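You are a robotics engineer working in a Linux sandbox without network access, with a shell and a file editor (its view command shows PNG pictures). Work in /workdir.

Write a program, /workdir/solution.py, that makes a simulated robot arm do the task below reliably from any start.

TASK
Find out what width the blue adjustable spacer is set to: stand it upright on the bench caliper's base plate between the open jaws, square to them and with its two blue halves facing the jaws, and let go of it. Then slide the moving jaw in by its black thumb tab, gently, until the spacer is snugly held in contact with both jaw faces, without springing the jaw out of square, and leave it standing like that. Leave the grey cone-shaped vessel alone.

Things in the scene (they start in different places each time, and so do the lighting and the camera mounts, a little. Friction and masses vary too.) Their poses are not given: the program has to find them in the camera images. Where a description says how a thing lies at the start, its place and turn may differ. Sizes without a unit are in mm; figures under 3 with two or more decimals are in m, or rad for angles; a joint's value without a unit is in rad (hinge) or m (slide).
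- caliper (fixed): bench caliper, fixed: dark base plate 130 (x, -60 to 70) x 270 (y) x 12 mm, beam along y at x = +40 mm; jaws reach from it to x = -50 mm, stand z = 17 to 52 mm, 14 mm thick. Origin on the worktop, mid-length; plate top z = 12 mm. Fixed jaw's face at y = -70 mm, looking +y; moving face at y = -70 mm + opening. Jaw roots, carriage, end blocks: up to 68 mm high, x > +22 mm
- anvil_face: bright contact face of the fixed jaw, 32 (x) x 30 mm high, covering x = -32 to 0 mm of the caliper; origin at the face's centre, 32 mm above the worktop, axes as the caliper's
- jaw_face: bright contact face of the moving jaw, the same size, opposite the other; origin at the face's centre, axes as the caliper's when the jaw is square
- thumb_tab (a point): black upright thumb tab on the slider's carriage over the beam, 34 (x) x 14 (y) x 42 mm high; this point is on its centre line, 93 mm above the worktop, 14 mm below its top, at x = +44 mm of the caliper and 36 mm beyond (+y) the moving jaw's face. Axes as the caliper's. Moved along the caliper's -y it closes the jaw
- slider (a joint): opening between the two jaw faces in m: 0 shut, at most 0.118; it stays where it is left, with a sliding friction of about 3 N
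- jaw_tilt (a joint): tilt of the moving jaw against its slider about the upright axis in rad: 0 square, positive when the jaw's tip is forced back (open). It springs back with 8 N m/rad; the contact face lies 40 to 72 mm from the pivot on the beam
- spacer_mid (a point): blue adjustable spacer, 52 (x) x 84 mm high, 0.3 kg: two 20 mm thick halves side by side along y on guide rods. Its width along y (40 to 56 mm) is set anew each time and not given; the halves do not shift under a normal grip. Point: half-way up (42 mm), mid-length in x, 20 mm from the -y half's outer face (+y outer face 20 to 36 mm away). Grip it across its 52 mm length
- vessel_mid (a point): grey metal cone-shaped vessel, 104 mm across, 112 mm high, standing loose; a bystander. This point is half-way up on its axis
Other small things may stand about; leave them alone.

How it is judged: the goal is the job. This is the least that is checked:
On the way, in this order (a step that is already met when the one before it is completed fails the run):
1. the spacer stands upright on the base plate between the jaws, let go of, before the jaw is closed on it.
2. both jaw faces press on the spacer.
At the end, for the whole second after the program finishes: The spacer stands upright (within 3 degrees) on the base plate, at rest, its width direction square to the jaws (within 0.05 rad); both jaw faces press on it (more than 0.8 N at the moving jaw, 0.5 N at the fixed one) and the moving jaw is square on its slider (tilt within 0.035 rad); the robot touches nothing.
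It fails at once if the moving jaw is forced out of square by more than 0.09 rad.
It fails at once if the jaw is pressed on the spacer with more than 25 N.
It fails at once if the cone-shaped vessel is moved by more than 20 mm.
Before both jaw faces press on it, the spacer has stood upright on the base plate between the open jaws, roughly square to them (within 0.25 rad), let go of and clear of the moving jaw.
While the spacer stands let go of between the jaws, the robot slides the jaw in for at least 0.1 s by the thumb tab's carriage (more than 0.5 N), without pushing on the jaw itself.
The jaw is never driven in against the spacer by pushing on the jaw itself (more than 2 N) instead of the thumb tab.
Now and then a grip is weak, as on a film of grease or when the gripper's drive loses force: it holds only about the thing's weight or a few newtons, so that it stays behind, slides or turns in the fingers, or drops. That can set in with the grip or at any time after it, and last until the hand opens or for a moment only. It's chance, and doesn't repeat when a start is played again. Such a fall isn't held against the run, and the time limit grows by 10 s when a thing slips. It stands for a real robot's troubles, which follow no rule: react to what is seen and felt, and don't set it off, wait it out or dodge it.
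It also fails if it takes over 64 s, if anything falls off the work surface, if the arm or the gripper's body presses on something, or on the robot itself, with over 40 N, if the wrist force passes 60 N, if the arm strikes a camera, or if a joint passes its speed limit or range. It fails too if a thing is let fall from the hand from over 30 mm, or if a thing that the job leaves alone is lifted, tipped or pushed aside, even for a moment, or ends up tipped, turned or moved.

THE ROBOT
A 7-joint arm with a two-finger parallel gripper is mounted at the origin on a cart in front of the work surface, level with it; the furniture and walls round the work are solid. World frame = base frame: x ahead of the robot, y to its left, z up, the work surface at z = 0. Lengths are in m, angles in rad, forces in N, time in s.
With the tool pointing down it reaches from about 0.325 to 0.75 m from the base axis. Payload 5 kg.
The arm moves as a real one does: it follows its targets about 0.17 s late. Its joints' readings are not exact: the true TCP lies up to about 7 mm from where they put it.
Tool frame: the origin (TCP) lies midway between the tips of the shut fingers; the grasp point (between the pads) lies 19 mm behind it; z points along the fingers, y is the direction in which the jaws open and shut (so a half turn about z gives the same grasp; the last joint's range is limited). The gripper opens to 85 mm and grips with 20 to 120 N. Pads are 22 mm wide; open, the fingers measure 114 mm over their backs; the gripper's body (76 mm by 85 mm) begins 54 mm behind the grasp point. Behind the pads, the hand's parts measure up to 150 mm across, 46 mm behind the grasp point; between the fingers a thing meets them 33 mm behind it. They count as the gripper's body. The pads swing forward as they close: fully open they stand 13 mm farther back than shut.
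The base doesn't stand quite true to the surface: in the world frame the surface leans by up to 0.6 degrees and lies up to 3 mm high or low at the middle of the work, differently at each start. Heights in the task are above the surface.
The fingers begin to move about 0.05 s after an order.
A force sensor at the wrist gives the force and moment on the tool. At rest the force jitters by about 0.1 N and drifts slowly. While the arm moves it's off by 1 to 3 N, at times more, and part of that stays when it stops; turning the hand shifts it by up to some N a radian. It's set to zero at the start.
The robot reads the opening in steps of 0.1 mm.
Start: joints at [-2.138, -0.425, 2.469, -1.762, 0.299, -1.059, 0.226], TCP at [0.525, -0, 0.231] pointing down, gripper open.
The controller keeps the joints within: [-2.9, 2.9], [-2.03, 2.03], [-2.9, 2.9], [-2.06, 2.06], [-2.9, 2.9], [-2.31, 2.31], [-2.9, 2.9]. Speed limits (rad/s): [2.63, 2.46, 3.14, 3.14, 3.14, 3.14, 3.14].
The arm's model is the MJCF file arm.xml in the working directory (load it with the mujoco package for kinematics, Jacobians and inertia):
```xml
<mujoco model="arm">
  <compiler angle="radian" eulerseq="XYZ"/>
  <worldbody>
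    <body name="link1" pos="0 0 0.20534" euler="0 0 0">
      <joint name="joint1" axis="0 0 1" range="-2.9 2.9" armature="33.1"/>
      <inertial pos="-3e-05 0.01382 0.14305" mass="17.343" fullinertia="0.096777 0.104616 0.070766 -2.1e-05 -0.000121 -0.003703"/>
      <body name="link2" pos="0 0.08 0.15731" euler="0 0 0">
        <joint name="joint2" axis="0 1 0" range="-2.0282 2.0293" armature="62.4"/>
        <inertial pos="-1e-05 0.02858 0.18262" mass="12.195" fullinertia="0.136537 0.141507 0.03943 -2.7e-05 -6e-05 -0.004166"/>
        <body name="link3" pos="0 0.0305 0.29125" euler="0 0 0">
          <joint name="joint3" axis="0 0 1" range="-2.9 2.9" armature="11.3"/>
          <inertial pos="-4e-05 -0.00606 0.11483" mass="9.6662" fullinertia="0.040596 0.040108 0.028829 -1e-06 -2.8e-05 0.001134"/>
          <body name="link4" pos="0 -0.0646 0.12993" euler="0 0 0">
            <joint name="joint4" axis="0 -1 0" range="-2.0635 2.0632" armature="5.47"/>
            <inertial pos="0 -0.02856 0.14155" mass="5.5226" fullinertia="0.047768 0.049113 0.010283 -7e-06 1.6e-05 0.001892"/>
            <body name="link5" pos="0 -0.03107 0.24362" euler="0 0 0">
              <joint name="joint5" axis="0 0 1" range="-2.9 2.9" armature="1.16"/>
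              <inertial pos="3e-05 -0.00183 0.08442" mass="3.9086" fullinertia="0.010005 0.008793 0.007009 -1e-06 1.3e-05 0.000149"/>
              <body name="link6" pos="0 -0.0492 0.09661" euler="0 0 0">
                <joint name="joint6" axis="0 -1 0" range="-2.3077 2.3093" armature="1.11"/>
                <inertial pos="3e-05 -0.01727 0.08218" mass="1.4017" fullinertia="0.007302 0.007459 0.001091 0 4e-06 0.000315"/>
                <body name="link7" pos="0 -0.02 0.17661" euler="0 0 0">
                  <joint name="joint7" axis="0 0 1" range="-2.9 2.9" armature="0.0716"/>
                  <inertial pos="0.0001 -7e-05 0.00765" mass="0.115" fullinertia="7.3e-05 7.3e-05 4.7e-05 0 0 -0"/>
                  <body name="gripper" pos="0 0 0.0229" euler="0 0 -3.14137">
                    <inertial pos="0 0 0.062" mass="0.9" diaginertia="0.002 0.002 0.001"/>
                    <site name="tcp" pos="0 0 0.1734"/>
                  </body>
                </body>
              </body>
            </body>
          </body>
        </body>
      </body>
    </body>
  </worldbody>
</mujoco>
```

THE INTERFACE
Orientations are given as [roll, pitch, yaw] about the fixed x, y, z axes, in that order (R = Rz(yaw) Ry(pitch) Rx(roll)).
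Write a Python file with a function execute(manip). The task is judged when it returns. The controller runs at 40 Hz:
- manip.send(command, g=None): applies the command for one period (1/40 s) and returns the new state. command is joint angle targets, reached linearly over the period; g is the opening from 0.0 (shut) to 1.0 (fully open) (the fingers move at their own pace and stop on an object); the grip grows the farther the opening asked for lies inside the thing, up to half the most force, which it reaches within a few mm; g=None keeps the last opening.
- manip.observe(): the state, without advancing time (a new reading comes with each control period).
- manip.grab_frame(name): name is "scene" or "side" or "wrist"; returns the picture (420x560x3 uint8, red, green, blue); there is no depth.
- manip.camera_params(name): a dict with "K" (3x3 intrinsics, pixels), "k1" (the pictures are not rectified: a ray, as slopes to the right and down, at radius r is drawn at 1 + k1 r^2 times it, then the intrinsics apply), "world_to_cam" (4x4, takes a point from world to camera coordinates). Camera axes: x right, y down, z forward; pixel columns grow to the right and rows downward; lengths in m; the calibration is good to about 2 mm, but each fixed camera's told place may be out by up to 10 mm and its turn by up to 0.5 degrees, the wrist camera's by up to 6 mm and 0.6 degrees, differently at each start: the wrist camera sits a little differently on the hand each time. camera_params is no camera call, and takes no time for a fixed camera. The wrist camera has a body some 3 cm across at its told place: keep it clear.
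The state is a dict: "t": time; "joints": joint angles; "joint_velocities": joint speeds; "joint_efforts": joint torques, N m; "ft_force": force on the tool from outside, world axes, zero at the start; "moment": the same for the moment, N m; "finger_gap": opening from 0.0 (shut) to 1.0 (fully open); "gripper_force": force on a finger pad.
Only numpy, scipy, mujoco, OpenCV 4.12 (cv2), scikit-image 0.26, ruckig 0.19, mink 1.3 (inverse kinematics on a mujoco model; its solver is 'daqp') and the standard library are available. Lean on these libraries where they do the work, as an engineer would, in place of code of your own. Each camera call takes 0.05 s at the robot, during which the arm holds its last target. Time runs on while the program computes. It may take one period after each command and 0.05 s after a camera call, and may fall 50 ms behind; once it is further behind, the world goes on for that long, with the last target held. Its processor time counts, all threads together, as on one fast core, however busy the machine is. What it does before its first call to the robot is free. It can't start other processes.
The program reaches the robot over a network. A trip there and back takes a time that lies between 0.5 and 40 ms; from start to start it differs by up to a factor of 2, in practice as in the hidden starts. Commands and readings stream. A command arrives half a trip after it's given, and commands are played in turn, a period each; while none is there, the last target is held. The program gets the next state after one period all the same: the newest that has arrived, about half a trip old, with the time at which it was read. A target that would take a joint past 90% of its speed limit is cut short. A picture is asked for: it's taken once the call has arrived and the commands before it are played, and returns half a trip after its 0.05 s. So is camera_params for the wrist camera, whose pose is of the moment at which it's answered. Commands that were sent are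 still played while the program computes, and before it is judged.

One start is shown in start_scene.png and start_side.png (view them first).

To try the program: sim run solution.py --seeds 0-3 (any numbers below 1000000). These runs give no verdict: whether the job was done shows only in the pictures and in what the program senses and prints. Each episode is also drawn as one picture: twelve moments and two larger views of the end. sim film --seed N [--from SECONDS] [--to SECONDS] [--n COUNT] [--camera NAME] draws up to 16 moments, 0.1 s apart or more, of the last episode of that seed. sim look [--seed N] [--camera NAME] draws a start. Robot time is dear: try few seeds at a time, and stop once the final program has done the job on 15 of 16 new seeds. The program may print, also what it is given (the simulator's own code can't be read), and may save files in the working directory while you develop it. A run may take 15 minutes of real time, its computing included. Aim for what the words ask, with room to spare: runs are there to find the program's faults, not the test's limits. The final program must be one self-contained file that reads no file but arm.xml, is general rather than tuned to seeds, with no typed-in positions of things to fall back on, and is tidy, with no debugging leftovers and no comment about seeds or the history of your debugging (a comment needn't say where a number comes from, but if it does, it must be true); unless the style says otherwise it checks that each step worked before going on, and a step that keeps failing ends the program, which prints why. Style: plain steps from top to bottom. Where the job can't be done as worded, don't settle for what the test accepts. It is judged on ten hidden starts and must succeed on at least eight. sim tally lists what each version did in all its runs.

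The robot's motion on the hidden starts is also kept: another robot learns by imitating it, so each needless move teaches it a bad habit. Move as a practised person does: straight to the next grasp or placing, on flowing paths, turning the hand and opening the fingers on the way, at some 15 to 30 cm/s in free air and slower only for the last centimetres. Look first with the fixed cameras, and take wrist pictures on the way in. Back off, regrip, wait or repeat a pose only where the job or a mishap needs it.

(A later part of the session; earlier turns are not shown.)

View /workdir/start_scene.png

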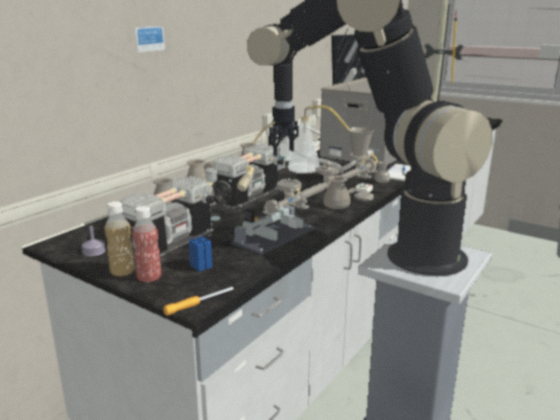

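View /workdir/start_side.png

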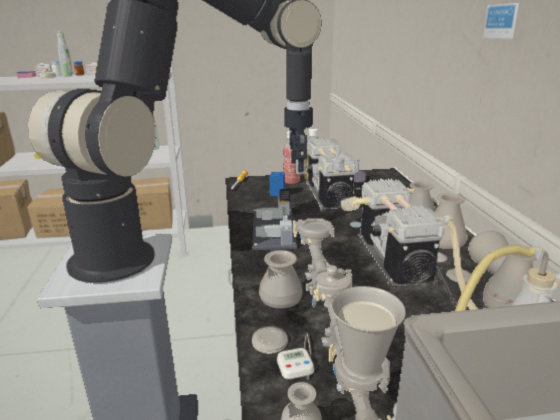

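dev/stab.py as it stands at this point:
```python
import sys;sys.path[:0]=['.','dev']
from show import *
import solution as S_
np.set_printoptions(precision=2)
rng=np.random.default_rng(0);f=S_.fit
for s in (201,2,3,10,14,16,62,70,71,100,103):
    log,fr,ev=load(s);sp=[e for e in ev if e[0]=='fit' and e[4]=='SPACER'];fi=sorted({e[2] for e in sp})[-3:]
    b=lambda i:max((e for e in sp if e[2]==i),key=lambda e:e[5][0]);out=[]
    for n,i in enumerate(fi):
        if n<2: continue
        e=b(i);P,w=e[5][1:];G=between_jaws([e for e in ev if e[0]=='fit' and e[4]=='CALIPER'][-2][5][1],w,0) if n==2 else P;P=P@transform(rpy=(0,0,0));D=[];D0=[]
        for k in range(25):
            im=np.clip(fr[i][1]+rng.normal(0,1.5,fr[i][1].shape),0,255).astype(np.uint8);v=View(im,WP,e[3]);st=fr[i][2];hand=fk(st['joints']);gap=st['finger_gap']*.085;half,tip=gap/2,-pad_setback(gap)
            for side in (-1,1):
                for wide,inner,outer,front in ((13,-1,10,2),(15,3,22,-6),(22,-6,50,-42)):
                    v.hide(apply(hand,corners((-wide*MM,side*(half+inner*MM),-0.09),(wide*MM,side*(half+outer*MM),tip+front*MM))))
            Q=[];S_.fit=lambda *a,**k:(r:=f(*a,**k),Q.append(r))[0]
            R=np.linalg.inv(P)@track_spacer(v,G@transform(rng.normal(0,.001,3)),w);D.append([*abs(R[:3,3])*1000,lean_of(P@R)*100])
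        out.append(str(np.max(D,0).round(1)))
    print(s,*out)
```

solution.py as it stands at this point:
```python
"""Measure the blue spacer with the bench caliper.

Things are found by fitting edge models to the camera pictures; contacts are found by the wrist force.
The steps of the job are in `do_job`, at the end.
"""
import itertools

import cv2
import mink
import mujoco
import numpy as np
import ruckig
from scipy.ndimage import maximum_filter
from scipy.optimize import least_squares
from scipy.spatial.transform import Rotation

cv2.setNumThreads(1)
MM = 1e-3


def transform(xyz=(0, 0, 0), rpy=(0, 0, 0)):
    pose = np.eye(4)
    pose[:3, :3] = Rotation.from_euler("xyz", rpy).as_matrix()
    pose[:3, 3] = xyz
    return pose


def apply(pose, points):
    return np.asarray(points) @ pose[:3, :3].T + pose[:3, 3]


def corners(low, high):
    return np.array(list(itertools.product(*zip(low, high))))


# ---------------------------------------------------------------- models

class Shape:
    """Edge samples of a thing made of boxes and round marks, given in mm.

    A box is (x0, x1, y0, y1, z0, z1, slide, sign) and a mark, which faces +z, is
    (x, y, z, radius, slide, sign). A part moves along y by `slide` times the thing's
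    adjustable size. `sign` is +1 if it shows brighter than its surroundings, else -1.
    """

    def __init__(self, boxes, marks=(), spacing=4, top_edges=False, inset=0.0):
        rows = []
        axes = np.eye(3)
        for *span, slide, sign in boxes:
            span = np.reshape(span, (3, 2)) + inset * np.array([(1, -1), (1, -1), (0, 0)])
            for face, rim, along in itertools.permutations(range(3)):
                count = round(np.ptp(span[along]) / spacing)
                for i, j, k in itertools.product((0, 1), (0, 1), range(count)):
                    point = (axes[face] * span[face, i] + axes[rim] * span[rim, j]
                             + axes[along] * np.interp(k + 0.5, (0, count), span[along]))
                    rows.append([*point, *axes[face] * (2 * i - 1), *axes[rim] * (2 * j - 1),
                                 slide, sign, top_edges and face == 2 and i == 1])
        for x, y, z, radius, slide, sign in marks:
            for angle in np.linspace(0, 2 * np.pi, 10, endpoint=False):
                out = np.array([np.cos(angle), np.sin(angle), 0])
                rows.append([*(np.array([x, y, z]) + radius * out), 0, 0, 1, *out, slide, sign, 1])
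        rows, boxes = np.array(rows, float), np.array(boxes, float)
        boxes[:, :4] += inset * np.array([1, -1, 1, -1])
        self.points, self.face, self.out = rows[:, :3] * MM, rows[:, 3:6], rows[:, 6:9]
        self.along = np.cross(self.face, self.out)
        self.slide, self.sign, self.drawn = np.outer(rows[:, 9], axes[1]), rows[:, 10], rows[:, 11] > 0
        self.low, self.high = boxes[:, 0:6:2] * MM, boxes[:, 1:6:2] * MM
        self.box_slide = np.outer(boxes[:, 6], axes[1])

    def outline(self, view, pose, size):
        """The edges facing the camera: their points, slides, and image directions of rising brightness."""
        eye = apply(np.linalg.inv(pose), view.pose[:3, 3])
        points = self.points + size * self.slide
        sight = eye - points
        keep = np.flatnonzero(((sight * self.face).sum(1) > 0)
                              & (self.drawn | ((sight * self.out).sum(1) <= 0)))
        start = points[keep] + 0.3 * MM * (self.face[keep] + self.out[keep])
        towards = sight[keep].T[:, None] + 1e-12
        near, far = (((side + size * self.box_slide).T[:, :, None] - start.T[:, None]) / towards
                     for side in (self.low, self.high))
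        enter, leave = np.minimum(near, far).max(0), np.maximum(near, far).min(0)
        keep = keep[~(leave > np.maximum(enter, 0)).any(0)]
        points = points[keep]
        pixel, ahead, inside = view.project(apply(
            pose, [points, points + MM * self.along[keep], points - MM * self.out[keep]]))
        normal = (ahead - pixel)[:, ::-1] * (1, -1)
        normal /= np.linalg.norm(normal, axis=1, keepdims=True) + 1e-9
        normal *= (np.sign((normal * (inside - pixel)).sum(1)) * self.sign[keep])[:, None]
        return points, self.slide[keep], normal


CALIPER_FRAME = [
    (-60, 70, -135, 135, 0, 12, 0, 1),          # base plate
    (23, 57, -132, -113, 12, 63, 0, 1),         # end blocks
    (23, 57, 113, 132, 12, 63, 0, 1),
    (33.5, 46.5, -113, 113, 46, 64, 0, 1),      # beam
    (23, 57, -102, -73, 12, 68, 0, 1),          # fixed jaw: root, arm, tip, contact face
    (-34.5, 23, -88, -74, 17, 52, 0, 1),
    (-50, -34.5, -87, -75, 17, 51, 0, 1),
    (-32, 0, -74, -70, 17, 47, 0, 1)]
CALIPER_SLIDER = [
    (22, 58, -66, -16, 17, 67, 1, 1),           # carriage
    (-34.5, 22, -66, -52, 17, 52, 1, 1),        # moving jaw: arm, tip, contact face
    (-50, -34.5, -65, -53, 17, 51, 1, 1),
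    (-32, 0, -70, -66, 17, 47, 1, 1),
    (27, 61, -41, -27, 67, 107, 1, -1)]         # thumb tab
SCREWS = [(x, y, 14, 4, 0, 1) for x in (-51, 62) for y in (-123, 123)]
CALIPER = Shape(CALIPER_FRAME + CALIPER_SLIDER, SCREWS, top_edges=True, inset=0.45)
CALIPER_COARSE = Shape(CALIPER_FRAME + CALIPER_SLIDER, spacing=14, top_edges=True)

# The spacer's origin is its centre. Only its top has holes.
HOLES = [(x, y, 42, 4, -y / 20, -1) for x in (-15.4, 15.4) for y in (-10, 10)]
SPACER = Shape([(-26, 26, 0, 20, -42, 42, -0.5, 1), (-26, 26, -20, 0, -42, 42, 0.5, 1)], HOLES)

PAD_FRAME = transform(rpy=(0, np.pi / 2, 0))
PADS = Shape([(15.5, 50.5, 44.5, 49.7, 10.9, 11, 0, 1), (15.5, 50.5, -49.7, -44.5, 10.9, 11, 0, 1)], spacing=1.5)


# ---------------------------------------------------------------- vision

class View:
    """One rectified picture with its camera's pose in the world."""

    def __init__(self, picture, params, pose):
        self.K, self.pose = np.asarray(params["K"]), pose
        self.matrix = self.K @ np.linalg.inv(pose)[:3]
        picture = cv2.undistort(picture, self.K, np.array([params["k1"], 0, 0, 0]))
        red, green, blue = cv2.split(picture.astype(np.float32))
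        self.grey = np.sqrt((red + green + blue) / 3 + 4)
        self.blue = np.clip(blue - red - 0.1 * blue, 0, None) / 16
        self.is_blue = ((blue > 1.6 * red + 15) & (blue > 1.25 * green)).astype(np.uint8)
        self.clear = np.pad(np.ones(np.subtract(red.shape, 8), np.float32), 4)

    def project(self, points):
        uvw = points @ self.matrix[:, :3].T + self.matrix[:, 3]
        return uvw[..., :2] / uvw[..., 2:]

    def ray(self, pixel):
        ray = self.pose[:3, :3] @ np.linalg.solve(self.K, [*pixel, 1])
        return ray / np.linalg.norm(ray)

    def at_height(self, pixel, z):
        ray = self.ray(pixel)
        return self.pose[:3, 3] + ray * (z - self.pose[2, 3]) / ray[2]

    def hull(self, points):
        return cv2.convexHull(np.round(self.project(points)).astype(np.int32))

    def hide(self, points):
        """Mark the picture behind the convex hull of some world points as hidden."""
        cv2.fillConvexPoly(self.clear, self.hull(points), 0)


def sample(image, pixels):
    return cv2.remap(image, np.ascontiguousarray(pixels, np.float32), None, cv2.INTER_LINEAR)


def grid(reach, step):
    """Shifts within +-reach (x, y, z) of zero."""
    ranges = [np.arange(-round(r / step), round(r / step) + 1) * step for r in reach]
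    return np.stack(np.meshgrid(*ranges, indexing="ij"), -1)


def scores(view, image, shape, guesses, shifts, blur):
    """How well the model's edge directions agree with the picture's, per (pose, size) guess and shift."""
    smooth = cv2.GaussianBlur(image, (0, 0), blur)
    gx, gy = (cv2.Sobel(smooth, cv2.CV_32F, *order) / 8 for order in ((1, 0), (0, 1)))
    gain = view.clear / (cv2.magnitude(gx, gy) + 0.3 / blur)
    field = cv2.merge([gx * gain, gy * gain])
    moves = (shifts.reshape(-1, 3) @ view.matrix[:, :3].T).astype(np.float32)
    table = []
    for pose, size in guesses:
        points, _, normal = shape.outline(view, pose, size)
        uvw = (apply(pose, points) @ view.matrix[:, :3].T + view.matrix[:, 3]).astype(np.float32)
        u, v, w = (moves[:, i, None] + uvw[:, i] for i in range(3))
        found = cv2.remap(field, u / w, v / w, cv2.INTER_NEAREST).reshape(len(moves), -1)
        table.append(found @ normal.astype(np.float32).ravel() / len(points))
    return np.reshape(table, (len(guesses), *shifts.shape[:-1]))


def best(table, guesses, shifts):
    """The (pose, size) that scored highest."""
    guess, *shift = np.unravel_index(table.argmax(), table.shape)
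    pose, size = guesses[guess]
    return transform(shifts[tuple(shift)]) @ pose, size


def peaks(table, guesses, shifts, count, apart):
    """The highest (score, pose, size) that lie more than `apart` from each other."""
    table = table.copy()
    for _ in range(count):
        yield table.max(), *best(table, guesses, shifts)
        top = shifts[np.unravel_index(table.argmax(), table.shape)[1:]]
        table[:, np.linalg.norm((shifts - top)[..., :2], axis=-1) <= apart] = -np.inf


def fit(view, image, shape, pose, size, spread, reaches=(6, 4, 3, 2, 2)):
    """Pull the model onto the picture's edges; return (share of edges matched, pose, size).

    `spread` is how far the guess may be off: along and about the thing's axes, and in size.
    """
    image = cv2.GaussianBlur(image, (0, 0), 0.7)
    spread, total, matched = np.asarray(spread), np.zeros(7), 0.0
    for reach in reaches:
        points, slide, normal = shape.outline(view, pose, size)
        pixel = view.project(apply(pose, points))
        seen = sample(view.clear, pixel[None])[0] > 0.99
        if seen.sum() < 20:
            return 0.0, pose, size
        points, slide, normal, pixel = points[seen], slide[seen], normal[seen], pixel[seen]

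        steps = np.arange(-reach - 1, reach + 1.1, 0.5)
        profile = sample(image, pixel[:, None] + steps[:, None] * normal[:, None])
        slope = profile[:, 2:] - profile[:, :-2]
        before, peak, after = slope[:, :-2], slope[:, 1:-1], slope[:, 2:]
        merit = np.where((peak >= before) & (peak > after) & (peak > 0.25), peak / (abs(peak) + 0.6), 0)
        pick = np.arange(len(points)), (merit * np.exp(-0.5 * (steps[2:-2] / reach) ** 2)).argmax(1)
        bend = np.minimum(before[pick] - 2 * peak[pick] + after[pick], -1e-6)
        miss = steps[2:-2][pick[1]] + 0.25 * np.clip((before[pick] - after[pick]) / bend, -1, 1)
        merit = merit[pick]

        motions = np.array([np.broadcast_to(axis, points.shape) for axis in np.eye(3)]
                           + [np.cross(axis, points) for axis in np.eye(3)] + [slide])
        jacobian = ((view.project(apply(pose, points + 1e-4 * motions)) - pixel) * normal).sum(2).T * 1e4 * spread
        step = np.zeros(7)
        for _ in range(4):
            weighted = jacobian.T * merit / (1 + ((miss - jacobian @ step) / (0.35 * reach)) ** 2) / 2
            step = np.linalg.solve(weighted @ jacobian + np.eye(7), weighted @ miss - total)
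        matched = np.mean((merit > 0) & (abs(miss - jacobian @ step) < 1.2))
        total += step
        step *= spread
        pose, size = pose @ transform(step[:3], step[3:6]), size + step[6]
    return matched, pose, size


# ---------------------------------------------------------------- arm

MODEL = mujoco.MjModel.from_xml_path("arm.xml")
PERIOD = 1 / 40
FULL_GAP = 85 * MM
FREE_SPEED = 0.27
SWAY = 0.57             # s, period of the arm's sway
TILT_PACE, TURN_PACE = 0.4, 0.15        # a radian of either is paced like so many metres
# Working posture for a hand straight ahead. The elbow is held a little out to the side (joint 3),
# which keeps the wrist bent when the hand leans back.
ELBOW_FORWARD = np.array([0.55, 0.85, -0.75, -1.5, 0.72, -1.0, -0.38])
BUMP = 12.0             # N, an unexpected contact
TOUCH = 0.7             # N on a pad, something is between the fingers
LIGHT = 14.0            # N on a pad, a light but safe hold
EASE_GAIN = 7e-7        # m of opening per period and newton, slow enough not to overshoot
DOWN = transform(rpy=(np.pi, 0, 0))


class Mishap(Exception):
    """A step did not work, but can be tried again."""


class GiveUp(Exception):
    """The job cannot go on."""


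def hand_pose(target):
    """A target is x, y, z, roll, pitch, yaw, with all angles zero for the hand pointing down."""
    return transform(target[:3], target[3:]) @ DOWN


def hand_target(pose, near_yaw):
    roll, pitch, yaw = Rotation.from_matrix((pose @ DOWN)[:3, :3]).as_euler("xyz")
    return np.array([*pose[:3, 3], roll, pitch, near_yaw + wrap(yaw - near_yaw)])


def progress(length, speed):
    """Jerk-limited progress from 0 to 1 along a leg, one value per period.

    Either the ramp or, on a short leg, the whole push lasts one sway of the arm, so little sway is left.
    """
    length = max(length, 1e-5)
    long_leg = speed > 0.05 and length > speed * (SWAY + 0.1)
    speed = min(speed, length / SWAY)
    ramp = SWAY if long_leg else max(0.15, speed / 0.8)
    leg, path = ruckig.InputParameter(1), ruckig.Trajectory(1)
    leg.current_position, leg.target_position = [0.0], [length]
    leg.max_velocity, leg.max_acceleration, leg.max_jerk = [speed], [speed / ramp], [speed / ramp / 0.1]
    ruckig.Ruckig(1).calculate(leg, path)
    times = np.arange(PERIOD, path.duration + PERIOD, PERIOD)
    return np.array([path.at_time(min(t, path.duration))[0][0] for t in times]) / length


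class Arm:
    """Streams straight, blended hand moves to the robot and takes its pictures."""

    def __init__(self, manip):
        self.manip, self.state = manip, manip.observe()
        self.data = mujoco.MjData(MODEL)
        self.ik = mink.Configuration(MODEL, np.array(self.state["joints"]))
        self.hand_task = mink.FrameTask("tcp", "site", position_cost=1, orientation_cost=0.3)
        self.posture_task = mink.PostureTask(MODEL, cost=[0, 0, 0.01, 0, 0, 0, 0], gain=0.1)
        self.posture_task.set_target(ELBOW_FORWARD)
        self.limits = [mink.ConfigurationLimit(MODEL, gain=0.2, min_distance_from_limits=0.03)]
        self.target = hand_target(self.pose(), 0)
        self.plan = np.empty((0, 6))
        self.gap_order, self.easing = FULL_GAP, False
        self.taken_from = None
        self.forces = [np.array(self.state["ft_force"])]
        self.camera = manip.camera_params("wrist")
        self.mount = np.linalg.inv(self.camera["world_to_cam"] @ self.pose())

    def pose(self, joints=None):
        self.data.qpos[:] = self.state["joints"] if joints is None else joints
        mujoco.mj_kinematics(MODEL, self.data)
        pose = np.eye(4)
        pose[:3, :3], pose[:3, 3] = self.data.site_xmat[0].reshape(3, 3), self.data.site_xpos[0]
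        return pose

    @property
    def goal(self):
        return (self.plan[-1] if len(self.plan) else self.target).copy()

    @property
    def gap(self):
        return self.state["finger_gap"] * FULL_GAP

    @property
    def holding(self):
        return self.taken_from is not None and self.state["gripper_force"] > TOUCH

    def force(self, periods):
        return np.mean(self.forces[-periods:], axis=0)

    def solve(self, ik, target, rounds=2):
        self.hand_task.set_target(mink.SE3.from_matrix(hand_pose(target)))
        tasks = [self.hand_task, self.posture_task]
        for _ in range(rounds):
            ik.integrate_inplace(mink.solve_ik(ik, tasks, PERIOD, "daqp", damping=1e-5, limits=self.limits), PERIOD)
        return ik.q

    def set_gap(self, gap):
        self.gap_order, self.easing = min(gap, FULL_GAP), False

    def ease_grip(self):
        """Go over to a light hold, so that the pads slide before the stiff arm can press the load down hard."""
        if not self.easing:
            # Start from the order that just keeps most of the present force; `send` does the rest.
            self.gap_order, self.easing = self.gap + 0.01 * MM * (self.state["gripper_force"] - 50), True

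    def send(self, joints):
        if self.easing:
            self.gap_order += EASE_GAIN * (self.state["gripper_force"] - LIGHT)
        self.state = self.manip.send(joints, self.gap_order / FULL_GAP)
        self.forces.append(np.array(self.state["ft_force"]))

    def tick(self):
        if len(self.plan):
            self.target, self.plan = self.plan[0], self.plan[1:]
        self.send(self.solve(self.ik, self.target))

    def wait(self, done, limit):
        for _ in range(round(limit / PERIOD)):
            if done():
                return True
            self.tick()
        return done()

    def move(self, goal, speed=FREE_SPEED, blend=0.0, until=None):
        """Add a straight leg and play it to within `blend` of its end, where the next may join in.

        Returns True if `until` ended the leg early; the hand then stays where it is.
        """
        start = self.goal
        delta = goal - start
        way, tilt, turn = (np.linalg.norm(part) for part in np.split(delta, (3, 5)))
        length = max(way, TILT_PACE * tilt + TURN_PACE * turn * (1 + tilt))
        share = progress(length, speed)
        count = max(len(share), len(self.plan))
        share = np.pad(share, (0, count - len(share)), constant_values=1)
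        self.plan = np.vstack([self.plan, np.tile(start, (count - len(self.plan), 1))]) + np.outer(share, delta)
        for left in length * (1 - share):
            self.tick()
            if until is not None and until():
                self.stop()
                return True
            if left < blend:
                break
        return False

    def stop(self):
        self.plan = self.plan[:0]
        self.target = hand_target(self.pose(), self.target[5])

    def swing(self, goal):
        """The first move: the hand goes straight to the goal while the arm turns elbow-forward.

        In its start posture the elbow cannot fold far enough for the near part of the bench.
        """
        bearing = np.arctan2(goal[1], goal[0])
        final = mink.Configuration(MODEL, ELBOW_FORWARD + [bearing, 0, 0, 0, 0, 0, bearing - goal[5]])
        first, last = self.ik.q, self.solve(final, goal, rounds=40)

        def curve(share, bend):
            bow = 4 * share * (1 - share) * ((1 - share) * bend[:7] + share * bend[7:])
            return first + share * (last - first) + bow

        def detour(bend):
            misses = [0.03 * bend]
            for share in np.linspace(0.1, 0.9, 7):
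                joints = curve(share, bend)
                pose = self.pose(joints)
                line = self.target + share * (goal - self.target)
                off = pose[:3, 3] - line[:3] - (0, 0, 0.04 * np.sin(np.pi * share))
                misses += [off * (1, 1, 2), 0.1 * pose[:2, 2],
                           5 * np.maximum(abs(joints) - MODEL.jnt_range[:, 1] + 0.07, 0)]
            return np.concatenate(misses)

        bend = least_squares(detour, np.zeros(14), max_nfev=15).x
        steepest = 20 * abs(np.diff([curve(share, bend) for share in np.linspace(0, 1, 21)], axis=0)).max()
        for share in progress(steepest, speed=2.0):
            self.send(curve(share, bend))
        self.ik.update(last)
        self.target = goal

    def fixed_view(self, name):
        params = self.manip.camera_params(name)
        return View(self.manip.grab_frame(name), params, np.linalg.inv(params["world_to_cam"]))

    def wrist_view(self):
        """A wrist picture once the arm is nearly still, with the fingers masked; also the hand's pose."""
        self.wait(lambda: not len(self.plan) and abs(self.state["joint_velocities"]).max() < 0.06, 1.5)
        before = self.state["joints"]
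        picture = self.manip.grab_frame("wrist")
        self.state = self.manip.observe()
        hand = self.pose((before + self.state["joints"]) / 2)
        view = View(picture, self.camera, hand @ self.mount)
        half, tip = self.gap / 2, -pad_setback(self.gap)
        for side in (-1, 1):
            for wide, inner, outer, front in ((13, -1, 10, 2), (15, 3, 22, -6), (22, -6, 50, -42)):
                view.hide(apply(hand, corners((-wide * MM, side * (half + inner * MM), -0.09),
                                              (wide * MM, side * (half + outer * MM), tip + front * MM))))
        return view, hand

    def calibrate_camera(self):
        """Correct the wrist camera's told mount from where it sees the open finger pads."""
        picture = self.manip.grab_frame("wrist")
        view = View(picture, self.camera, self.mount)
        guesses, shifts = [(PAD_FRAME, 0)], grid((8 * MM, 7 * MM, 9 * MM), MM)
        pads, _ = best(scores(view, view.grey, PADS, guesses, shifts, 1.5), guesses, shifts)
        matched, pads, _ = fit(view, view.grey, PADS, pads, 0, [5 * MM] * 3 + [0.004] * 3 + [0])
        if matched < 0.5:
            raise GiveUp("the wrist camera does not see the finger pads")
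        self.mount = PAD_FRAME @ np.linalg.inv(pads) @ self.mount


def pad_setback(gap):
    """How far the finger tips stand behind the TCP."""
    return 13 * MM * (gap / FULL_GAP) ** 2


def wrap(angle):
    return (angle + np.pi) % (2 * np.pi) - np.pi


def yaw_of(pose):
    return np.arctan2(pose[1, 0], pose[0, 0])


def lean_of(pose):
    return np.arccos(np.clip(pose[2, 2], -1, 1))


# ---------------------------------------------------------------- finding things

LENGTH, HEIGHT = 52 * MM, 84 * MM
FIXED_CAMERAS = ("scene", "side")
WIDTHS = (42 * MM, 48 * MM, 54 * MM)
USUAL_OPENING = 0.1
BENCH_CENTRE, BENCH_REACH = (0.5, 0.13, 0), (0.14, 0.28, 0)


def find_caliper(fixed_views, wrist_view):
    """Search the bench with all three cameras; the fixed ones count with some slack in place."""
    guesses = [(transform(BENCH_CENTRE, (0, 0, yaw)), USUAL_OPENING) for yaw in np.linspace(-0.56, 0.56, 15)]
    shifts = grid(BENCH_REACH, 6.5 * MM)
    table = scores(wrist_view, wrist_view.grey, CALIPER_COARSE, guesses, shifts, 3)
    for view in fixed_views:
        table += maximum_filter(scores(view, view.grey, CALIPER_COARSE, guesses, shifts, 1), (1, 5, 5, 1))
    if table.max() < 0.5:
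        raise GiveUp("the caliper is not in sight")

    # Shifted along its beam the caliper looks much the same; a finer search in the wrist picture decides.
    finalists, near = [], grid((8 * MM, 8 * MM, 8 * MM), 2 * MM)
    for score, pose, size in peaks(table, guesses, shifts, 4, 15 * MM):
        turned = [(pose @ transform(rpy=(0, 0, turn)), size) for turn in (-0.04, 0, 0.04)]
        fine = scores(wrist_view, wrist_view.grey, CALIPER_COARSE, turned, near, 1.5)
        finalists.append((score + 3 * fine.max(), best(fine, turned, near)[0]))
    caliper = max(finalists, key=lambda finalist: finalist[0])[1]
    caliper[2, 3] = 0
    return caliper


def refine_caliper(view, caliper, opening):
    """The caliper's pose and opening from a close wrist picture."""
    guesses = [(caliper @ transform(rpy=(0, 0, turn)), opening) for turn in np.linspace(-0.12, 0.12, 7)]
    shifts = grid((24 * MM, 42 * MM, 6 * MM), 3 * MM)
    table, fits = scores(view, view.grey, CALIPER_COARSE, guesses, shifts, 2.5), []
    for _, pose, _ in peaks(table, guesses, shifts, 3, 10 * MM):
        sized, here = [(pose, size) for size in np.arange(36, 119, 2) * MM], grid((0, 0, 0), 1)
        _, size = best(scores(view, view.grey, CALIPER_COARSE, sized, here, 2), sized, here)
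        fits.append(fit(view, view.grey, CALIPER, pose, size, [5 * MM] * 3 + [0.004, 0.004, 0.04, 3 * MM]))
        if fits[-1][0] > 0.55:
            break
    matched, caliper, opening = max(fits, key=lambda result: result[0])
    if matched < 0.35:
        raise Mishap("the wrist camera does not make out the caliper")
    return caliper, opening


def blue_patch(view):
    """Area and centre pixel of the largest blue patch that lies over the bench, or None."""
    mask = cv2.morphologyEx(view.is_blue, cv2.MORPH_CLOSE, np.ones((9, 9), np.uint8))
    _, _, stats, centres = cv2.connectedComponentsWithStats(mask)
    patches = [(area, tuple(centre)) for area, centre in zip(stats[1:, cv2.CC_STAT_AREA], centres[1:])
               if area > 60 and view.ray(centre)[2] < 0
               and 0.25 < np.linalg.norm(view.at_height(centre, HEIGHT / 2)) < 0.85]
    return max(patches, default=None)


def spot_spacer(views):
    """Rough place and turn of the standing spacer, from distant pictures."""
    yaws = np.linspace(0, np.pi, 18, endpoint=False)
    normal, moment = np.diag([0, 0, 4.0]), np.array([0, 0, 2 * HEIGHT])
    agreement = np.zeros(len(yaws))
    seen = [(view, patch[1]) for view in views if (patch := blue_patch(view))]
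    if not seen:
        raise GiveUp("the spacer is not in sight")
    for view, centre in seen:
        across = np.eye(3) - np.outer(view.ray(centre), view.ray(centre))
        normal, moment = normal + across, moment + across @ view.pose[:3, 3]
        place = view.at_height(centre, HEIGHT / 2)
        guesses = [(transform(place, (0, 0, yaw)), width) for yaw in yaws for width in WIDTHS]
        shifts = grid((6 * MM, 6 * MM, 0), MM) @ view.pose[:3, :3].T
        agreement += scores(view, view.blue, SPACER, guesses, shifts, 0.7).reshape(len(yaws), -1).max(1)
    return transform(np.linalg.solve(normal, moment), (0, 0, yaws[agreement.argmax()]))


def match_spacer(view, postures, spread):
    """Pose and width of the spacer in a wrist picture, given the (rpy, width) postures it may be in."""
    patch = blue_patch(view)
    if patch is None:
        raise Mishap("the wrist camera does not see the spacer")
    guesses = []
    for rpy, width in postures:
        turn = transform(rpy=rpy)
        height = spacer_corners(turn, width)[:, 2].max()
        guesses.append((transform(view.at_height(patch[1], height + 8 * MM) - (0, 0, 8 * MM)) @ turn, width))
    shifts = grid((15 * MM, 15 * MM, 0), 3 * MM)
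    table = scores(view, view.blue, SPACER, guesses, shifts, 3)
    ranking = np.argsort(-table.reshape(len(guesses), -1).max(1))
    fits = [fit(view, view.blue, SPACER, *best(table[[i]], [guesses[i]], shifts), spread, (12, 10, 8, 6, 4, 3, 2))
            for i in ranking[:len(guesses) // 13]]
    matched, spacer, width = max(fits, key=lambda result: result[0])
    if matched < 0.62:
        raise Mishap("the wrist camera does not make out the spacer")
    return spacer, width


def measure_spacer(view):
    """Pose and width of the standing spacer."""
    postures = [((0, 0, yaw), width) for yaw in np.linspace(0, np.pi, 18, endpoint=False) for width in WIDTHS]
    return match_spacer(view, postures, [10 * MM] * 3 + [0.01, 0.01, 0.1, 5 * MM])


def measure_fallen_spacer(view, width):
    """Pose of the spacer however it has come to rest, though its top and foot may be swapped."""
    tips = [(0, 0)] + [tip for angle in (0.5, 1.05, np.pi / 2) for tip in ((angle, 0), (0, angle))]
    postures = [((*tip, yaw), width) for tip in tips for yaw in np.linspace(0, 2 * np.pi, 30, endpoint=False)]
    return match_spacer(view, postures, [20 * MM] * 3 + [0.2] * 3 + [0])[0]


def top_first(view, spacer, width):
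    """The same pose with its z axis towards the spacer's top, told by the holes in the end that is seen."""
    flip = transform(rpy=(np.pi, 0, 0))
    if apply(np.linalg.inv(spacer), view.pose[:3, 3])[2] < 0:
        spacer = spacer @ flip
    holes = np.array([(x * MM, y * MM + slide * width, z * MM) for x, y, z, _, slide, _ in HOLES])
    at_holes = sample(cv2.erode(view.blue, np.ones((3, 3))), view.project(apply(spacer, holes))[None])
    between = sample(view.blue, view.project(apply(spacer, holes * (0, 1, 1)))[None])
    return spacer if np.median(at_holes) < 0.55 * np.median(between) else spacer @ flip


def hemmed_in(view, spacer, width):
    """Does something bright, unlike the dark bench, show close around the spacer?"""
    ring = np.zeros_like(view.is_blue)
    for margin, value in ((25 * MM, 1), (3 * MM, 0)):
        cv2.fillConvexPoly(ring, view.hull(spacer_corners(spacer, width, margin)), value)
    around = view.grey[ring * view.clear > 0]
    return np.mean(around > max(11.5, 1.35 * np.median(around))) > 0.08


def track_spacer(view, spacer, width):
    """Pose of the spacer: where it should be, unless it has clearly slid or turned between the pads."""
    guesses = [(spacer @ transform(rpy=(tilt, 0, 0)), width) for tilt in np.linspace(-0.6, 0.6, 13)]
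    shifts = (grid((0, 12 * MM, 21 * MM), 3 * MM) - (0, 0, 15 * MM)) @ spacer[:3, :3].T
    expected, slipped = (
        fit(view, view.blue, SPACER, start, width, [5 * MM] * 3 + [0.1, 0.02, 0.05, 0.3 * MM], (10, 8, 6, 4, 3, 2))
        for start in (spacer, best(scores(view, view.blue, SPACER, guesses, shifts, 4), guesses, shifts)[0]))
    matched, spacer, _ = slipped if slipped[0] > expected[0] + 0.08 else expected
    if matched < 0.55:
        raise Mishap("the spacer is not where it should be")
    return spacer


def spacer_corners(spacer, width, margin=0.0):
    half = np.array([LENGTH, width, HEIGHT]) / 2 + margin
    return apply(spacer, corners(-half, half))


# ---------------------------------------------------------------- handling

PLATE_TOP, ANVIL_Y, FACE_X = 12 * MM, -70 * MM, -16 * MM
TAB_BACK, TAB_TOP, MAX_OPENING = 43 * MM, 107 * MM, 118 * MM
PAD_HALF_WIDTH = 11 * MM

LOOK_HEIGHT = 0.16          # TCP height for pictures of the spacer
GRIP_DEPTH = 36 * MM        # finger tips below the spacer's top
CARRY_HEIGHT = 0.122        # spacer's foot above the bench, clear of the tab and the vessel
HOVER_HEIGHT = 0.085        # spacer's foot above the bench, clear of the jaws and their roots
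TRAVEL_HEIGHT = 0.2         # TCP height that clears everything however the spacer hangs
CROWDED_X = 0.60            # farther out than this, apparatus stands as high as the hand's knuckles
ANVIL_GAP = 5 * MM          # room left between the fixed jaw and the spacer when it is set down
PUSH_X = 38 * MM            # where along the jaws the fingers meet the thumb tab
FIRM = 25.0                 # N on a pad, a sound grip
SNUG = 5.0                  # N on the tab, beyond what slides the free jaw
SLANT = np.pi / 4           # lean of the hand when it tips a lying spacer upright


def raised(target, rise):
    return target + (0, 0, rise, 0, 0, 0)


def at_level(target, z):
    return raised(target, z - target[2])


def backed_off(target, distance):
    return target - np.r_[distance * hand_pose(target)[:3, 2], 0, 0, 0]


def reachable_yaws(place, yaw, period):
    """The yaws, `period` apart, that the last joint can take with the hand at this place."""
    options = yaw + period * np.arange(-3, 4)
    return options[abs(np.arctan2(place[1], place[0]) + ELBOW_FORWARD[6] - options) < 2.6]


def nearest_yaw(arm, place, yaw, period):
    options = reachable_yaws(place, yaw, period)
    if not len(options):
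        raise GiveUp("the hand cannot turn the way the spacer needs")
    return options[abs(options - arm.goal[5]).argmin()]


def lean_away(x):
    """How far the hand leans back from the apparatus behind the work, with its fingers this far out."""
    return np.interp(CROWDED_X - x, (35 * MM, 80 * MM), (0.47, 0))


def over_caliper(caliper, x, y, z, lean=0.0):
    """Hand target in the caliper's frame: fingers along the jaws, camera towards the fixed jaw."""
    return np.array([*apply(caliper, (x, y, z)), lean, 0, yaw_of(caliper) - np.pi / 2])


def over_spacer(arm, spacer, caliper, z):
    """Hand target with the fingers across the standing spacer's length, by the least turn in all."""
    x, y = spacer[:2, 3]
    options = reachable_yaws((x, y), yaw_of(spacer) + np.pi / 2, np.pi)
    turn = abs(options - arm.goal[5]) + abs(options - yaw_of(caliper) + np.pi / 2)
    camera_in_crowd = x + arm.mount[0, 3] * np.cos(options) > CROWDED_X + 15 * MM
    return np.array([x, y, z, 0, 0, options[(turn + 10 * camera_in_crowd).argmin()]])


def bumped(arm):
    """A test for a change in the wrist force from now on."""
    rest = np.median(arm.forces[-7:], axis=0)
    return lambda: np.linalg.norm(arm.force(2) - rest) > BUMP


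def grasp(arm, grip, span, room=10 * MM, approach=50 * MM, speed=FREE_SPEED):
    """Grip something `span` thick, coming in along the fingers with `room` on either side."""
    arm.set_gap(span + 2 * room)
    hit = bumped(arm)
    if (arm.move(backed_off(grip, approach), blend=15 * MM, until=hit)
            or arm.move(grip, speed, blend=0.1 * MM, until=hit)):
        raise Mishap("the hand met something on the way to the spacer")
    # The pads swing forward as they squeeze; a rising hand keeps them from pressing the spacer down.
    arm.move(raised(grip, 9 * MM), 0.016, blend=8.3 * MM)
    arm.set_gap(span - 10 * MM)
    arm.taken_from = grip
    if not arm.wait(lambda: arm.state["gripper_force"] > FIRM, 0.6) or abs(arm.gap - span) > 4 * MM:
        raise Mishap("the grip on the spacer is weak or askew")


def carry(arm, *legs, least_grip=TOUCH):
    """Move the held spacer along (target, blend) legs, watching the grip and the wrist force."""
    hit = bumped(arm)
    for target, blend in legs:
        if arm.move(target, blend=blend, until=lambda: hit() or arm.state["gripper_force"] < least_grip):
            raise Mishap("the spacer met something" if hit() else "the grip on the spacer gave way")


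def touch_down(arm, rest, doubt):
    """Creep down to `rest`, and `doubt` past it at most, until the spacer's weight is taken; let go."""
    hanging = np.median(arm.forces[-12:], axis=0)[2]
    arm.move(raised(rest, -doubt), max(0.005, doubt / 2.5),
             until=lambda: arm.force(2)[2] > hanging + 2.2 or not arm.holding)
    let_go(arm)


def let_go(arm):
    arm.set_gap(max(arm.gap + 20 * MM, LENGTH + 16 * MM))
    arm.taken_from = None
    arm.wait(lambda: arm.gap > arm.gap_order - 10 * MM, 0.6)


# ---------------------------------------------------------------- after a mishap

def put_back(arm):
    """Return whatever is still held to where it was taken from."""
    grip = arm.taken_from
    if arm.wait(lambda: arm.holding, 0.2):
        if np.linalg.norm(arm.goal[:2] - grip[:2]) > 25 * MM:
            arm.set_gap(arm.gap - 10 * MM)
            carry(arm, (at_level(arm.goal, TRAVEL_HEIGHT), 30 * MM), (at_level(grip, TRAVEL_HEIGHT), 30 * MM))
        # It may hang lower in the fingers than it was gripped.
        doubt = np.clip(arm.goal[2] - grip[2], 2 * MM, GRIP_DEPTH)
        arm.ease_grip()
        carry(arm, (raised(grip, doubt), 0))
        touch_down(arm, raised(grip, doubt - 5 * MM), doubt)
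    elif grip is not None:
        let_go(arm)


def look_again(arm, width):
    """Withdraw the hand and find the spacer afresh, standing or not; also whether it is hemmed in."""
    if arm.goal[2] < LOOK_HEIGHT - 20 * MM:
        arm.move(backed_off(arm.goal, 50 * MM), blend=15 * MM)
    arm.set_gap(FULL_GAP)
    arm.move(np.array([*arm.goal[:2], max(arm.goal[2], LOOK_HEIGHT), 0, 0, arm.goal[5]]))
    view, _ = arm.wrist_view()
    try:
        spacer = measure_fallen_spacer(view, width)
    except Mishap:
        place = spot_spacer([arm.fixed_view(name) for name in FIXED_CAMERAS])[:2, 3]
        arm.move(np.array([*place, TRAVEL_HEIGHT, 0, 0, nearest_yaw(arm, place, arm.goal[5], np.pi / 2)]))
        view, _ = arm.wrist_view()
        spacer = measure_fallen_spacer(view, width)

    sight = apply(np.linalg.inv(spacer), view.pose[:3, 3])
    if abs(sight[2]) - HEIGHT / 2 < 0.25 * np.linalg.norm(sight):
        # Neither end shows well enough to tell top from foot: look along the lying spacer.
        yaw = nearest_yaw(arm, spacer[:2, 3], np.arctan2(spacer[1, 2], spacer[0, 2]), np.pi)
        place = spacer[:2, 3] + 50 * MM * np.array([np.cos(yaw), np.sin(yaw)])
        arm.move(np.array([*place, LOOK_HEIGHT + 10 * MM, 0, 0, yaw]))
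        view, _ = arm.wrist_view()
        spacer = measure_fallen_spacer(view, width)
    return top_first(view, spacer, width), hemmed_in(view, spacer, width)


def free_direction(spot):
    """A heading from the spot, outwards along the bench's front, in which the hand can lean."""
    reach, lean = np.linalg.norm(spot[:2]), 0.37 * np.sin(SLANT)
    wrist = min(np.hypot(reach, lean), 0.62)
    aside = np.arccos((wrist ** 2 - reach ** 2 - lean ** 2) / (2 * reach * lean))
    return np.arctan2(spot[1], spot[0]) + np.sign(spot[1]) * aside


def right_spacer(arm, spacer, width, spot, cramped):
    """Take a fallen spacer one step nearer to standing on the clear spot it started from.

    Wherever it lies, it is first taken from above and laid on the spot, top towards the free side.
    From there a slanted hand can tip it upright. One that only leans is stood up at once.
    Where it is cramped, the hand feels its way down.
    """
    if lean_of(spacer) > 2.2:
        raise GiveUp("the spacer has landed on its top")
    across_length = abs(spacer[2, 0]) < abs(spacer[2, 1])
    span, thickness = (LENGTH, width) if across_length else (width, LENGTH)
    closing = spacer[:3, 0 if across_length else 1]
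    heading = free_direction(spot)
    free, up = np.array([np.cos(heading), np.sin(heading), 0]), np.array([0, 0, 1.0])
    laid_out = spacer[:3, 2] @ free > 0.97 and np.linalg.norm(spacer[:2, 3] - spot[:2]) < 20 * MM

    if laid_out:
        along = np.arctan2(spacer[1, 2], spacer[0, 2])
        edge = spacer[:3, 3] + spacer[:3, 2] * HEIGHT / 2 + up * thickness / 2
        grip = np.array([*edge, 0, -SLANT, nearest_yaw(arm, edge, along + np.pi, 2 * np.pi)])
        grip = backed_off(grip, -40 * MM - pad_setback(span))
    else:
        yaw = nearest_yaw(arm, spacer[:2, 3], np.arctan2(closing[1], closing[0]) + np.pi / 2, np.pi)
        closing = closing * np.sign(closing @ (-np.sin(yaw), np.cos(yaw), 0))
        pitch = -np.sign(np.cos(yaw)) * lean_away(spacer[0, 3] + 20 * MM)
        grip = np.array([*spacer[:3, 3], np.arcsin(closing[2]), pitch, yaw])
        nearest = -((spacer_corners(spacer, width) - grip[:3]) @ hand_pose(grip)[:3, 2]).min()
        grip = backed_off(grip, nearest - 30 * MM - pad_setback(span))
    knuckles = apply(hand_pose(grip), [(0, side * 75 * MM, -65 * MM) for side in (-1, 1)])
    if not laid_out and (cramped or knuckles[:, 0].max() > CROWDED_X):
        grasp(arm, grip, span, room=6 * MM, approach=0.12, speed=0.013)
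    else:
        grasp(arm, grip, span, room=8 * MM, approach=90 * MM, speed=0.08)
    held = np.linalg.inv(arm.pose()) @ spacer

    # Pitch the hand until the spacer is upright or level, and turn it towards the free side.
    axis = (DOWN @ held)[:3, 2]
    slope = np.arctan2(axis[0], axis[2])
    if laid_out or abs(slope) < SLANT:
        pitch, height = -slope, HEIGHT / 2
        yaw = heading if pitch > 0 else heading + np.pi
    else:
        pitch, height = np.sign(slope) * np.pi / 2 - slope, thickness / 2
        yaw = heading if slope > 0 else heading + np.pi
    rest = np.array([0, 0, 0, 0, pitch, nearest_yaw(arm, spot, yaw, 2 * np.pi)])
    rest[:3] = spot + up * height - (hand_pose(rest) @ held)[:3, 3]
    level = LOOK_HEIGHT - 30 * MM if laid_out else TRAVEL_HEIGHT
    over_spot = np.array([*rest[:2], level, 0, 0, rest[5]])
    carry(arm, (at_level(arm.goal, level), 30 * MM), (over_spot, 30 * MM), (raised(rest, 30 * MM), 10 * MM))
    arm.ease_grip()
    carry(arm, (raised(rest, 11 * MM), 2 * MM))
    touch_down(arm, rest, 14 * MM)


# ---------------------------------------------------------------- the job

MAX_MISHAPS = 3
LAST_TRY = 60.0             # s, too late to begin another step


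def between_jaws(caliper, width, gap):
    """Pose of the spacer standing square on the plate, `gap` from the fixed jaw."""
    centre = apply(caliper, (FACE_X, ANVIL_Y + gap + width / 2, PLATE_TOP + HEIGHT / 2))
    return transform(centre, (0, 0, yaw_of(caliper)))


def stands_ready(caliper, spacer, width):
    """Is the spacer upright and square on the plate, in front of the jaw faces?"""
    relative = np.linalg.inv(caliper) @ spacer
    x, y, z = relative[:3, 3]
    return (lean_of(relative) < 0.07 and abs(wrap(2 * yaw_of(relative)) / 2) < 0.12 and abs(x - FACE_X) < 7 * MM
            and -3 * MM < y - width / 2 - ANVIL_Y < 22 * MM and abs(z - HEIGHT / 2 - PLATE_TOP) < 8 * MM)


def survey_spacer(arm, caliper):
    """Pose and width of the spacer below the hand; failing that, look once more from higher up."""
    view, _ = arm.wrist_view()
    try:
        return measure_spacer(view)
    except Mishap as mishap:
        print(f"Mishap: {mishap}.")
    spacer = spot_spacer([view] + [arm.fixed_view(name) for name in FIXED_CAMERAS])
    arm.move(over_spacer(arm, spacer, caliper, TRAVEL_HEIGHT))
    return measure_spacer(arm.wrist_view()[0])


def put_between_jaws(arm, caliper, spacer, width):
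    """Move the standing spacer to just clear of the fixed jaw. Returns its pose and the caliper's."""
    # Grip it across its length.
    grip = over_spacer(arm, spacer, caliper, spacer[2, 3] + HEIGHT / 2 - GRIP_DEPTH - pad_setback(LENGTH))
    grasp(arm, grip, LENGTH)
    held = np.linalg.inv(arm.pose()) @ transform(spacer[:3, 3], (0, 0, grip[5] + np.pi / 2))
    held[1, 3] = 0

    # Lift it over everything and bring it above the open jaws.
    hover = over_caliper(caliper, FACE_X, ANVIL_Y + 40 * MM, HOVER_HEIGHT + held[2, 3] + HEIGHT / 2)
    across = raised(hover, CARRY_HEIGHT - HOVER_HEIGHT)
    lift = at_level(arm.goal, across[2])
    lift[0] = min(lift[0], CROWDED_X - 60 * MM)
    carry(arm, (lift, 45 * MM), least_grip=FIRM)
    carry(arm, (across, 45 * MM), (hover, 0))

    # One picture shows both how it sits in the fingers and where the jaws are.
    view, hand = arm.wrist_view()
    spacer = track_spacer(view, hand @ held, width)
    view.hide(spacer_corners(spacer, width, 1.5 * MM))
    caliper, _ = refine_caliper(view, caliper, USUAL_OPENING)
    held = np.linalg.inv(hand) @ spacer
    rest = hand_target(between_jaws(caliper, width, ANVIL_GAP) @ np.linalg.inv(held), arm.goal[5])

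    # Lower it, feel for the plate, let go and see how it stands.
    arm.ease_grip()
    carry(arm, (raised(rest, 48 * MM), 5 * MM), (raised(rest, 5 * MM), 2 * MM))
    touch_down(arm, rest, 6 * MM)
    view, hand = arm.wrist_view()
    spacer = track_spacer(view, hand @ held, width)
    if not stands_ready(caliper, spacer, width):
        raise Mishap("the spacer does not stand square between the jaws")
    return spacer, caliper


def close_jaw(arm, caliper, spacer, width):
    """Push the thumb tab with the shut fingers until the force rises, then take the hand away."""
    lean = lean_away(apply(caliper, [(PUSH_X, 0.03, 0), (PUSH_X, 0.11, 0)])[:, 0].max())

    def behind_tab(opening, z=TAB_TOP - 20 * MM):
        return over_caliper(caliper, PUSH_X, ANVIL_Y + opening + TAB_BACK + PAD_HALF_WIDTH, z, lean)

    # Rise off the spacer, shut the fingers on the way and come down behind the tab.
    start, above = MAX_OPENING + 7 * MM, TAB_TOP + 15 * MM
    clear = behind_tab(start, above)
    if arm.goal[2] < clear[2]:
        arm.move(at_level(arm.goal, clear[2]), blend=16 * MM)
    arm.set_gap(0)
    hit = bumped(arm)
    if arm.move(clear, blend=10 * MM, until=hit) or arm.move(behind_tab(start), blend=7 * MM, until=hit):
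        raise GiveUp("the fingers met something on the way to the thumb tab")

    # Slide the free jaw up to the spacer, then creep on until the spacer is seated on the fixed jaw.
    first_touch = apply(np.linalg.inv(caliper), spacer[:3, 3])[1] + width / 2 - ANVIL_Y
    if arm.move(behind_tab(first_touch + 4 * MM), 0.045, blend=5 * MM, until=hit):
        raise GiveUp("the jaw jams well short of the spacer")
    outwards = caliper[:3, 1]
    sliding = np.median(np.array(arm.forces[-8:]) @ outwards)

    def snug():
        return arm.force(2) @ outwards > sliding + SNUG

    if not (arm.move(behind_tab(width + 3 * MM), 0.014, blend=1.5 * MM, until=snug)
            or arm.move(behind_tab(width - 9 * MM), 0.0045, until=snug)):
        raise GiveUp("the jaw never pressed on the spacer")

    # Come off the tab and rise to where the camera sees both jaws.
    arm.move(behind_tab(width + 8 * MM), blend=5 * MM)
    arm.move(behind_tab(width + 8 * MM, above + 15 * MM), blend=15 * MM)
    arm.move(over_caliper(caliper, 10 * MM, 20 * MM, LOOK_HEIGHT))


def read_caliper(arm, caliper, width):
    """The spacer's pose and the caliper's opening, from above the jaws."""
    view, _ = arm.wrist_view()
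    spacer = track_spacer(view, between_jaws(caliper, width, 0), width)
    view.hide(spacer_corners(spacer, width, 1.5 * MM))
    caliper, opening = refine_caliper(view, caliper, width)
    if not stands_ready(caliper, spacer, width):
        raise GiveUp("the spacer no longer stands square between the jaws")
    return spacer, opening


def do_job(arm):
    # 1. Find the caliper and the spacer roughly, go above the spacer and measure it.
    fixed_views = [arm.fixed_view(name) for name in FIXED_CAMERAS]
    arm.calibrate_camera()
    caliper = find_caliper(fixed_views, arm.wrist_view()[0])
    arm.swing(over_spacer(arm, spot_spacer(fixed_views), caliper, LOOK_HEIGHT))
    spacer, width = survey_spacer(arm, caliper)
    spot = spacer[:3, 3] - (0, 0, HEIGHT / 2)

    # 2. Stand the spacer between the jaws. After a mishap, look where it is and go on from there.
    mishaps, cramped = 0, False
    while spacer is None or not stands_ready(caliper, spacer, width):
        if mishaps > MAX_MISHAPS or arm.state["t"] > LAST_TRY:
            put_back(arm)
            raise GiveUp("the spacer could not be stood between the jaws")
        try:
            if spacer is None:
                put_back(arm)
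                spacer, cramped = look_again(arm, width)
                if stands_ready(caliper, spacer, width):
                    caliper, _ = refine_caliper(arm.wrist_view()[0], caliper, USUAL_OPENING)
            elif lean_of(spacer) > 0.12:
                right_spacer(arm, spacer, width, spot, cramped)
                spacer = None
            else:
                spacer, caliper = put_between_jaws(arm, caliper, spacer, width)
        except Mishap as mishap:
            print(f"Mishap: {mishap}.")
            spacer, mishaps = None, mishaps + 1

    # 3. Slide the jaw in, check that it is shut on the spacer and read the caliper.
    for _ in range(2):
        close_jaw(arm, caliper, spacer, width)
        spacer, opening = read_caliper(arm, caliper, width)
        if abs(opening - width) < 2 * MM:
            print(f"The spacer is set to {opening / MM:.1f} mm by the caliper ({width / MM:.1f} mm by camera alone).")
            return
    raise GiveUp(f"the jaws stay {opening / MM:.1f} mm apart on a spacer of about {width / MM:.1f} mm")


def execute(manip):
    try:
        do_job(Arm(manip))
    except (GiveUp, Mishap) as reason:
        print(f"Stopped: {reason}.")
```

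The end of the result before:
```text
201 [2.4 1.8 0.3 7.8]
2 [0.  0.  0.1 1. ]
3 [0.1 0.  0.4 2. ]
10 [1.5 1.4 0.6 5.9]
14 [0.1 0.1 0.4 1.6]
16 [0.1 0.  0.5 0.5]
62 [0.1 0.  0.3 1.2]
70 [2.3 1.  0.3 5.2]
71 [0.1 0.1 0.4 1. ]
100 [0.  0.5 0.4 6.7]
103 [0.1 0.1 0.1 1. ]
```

```bash
cd /workdir && python - <<'E'
s=open('solution.py').read()
a=s.index("def track_spacer(");b=s.index("def spacer_corners(")
s=s[:a]+'''def track_spacer(view, spacer, width):
    """Pose of the spacer: close to where it should be, unless it has slid or turned between the pads."""
    expected, near = [(spacer, width)], grid((6 * MM, 6 * MM, 6 * MM), MM)
    close, _ = best(scores(view, view.blue, SPACER, expected, near, 1.5), expected, near)
    turned = [(spacer @ transform(rpy=(tilt, 0, 0)), width) for tilt in np.linspace(-0.6, 0.6, 13)]
    slid = (grid((0, 12 * MM, 21 * MM), 3 * MM) - (0, 0, 15 * MM)) @ spacer[:3, :3].T
    slipped, _ = best(scores(view, view.blue, SPACER, turned, slid, 4), turned, slid)

    spread, wide = [5 * MM] * 3 + [0.1, 0.02, 0.05, 0.3 * MM], (10, 8, 6, 4, 3, 2)
    fits = [fit(view, view.blue, SPACER, start, width, spread, reaches)
            for start, reaches in ((close, (3, 3, 2, 2)), (spacer, wide), (slipped, wide))]
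    matched, spacer, _ = max(fits, key=lambda result: result[0])
    if matched < 0.55:
        raise Mishap("the spacer is not where it should be")
    return spacer


'''+s[b:]
open('solution.py','w').write(s)
E
sed -i '/if n<2: continue/d' dev/stab.py; time python dev/stab.py
```

```text
201 [0.  0.  0.1 1.5] [0.  0.  0.1 1. ] [2.4 1.9 0.4 7.8]
2 [0.  0.1 0.1 0.3] [0.  0.1 0.1 0.8] [0.  0.  0.3 1. ]
3 [0.  0.1 0.1 1.6] [0.1 0.1 0.1 1.9] [0.1 0.  0.4 2.1]
10 [0.  0.  0.1 0.4] [0.  0.1 0.1 0.2] [0.1 0.  0.8 0.8]
14 [0.  0.  0.  1.1] [0.  0.1 0.1 1.2] [0.1 0.  0.3 1.5]
16 [0.  0.  0.1 0.8] [0.  0.1 0.1 0.8] [0.1 0.  0.8 0.6]
62 [0.  0.  0.1 1.7] [0.  0.  0.1 1.2] [0.1 0.1 0.3 1.2]
70 [0.  0.  0.1 1.4] [0.  0.  0.  1.9] [2.3 1.  0.6 6.9]
71 [0. 0. 0. 1.] [0.  0.1 0.1 0.7] [2.8 2.7 1.  8.5]
100 [0.  0.  0.  1.4] [0.  0.  0.  0.5] [2.  0.8 0.6 6.1]
103 [0.1 0.4 1.1 1.3] [0.  0.1 0.1 0.9] [0.1 0.1 0.4 1. ]

real	0m48.633s
user	3m11.642s
sys	0m0.279s
```

```bash
cd /workdir && python - <<'E'
s=open('solution.py').read()
a="    matched, spacer, _ = max(fits, key=lambda result: result[0])\n    if matched < 0.55:"
assert a in s
s=s.replace(a,"""    # Seen from straight above, a slight false lean can match a little better than the truth.
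    good_enough = max(result[0] for result in fits) - 0.08
    matched, spacer, _ = next(result for result in fits if result[0] >= good_enough)
    if matched < 0.55:""")
open('solution.py','w').write(s)
s=open('dev/stab.py').read().replace("lean_of(P@R)*100]","lean_of(P@R)*100,100*(max(q[0] for q in Q)-Q[0][0])]")
open('dev/stab.py','w').write(s)
E
OMP_NUM_THREADS=1 OPENBLAS_NUM_THREADS=1 python dev/stab.py
```

```text
201 [0.  0.  0.1 1.5 0. ] [0.  0.  0.1 1.  0. ] [0.1 0.  0.4 1.1 1.5]
2 [0.  0.  0.1 0.3 1.2] [0.  0.1 0.1 0.7 2.4] [0.  0.  0.3 1.  0.5]
3 [0.  0.1 0.1 1.6 2.4] [0.1 0.  0.  1.8 2.6] [0.1 0.  0.4 2.1 1.5]
10 [0.  0.  0.1 0.4 1.9] [0.  0.1 0.1 0.2 2.9] [0.1 0.  0.8 0.8 0. ]
14 [0.  0.  0.  1.1 0. ] [0.  0.1 0.  1.2 1.7] [0.1 0.  0.3 1.5 0. ]
16 [0.  0.  0.  0.8 3.4] [0.  0.  0.1 0.6 1.1] [0.1 0.  0.8 0.6 0.6]
62 [0.  0.  0.  1.7 1.3] [0.  0.  0.1 1.2 1.2] [0.1 0.1 0.3 1.2 1. ]
70 [0.  0.  0.1 1.4 1.1] [0.  0.  0.  1.9 1.6] [2.3 1.  0.3 1.9 4.1]
71 [0. 0. 0. 1. 0.] [0.  0.1 0.1 0.7 1.7] [0.1 0.1 0.7 1.1 1.8]
100 [0.  0.  0.1 1.4 2.2] [0.  0.  0.  0.5 0.8] [2.  0.9 0.6 0.6 4.1]
103 [0.1 0.4 1.1 1.4 9.5] [0.1 0.1 0.9 1.3 9.6] [0.1 0.1 0.4 1.  2.2]
```

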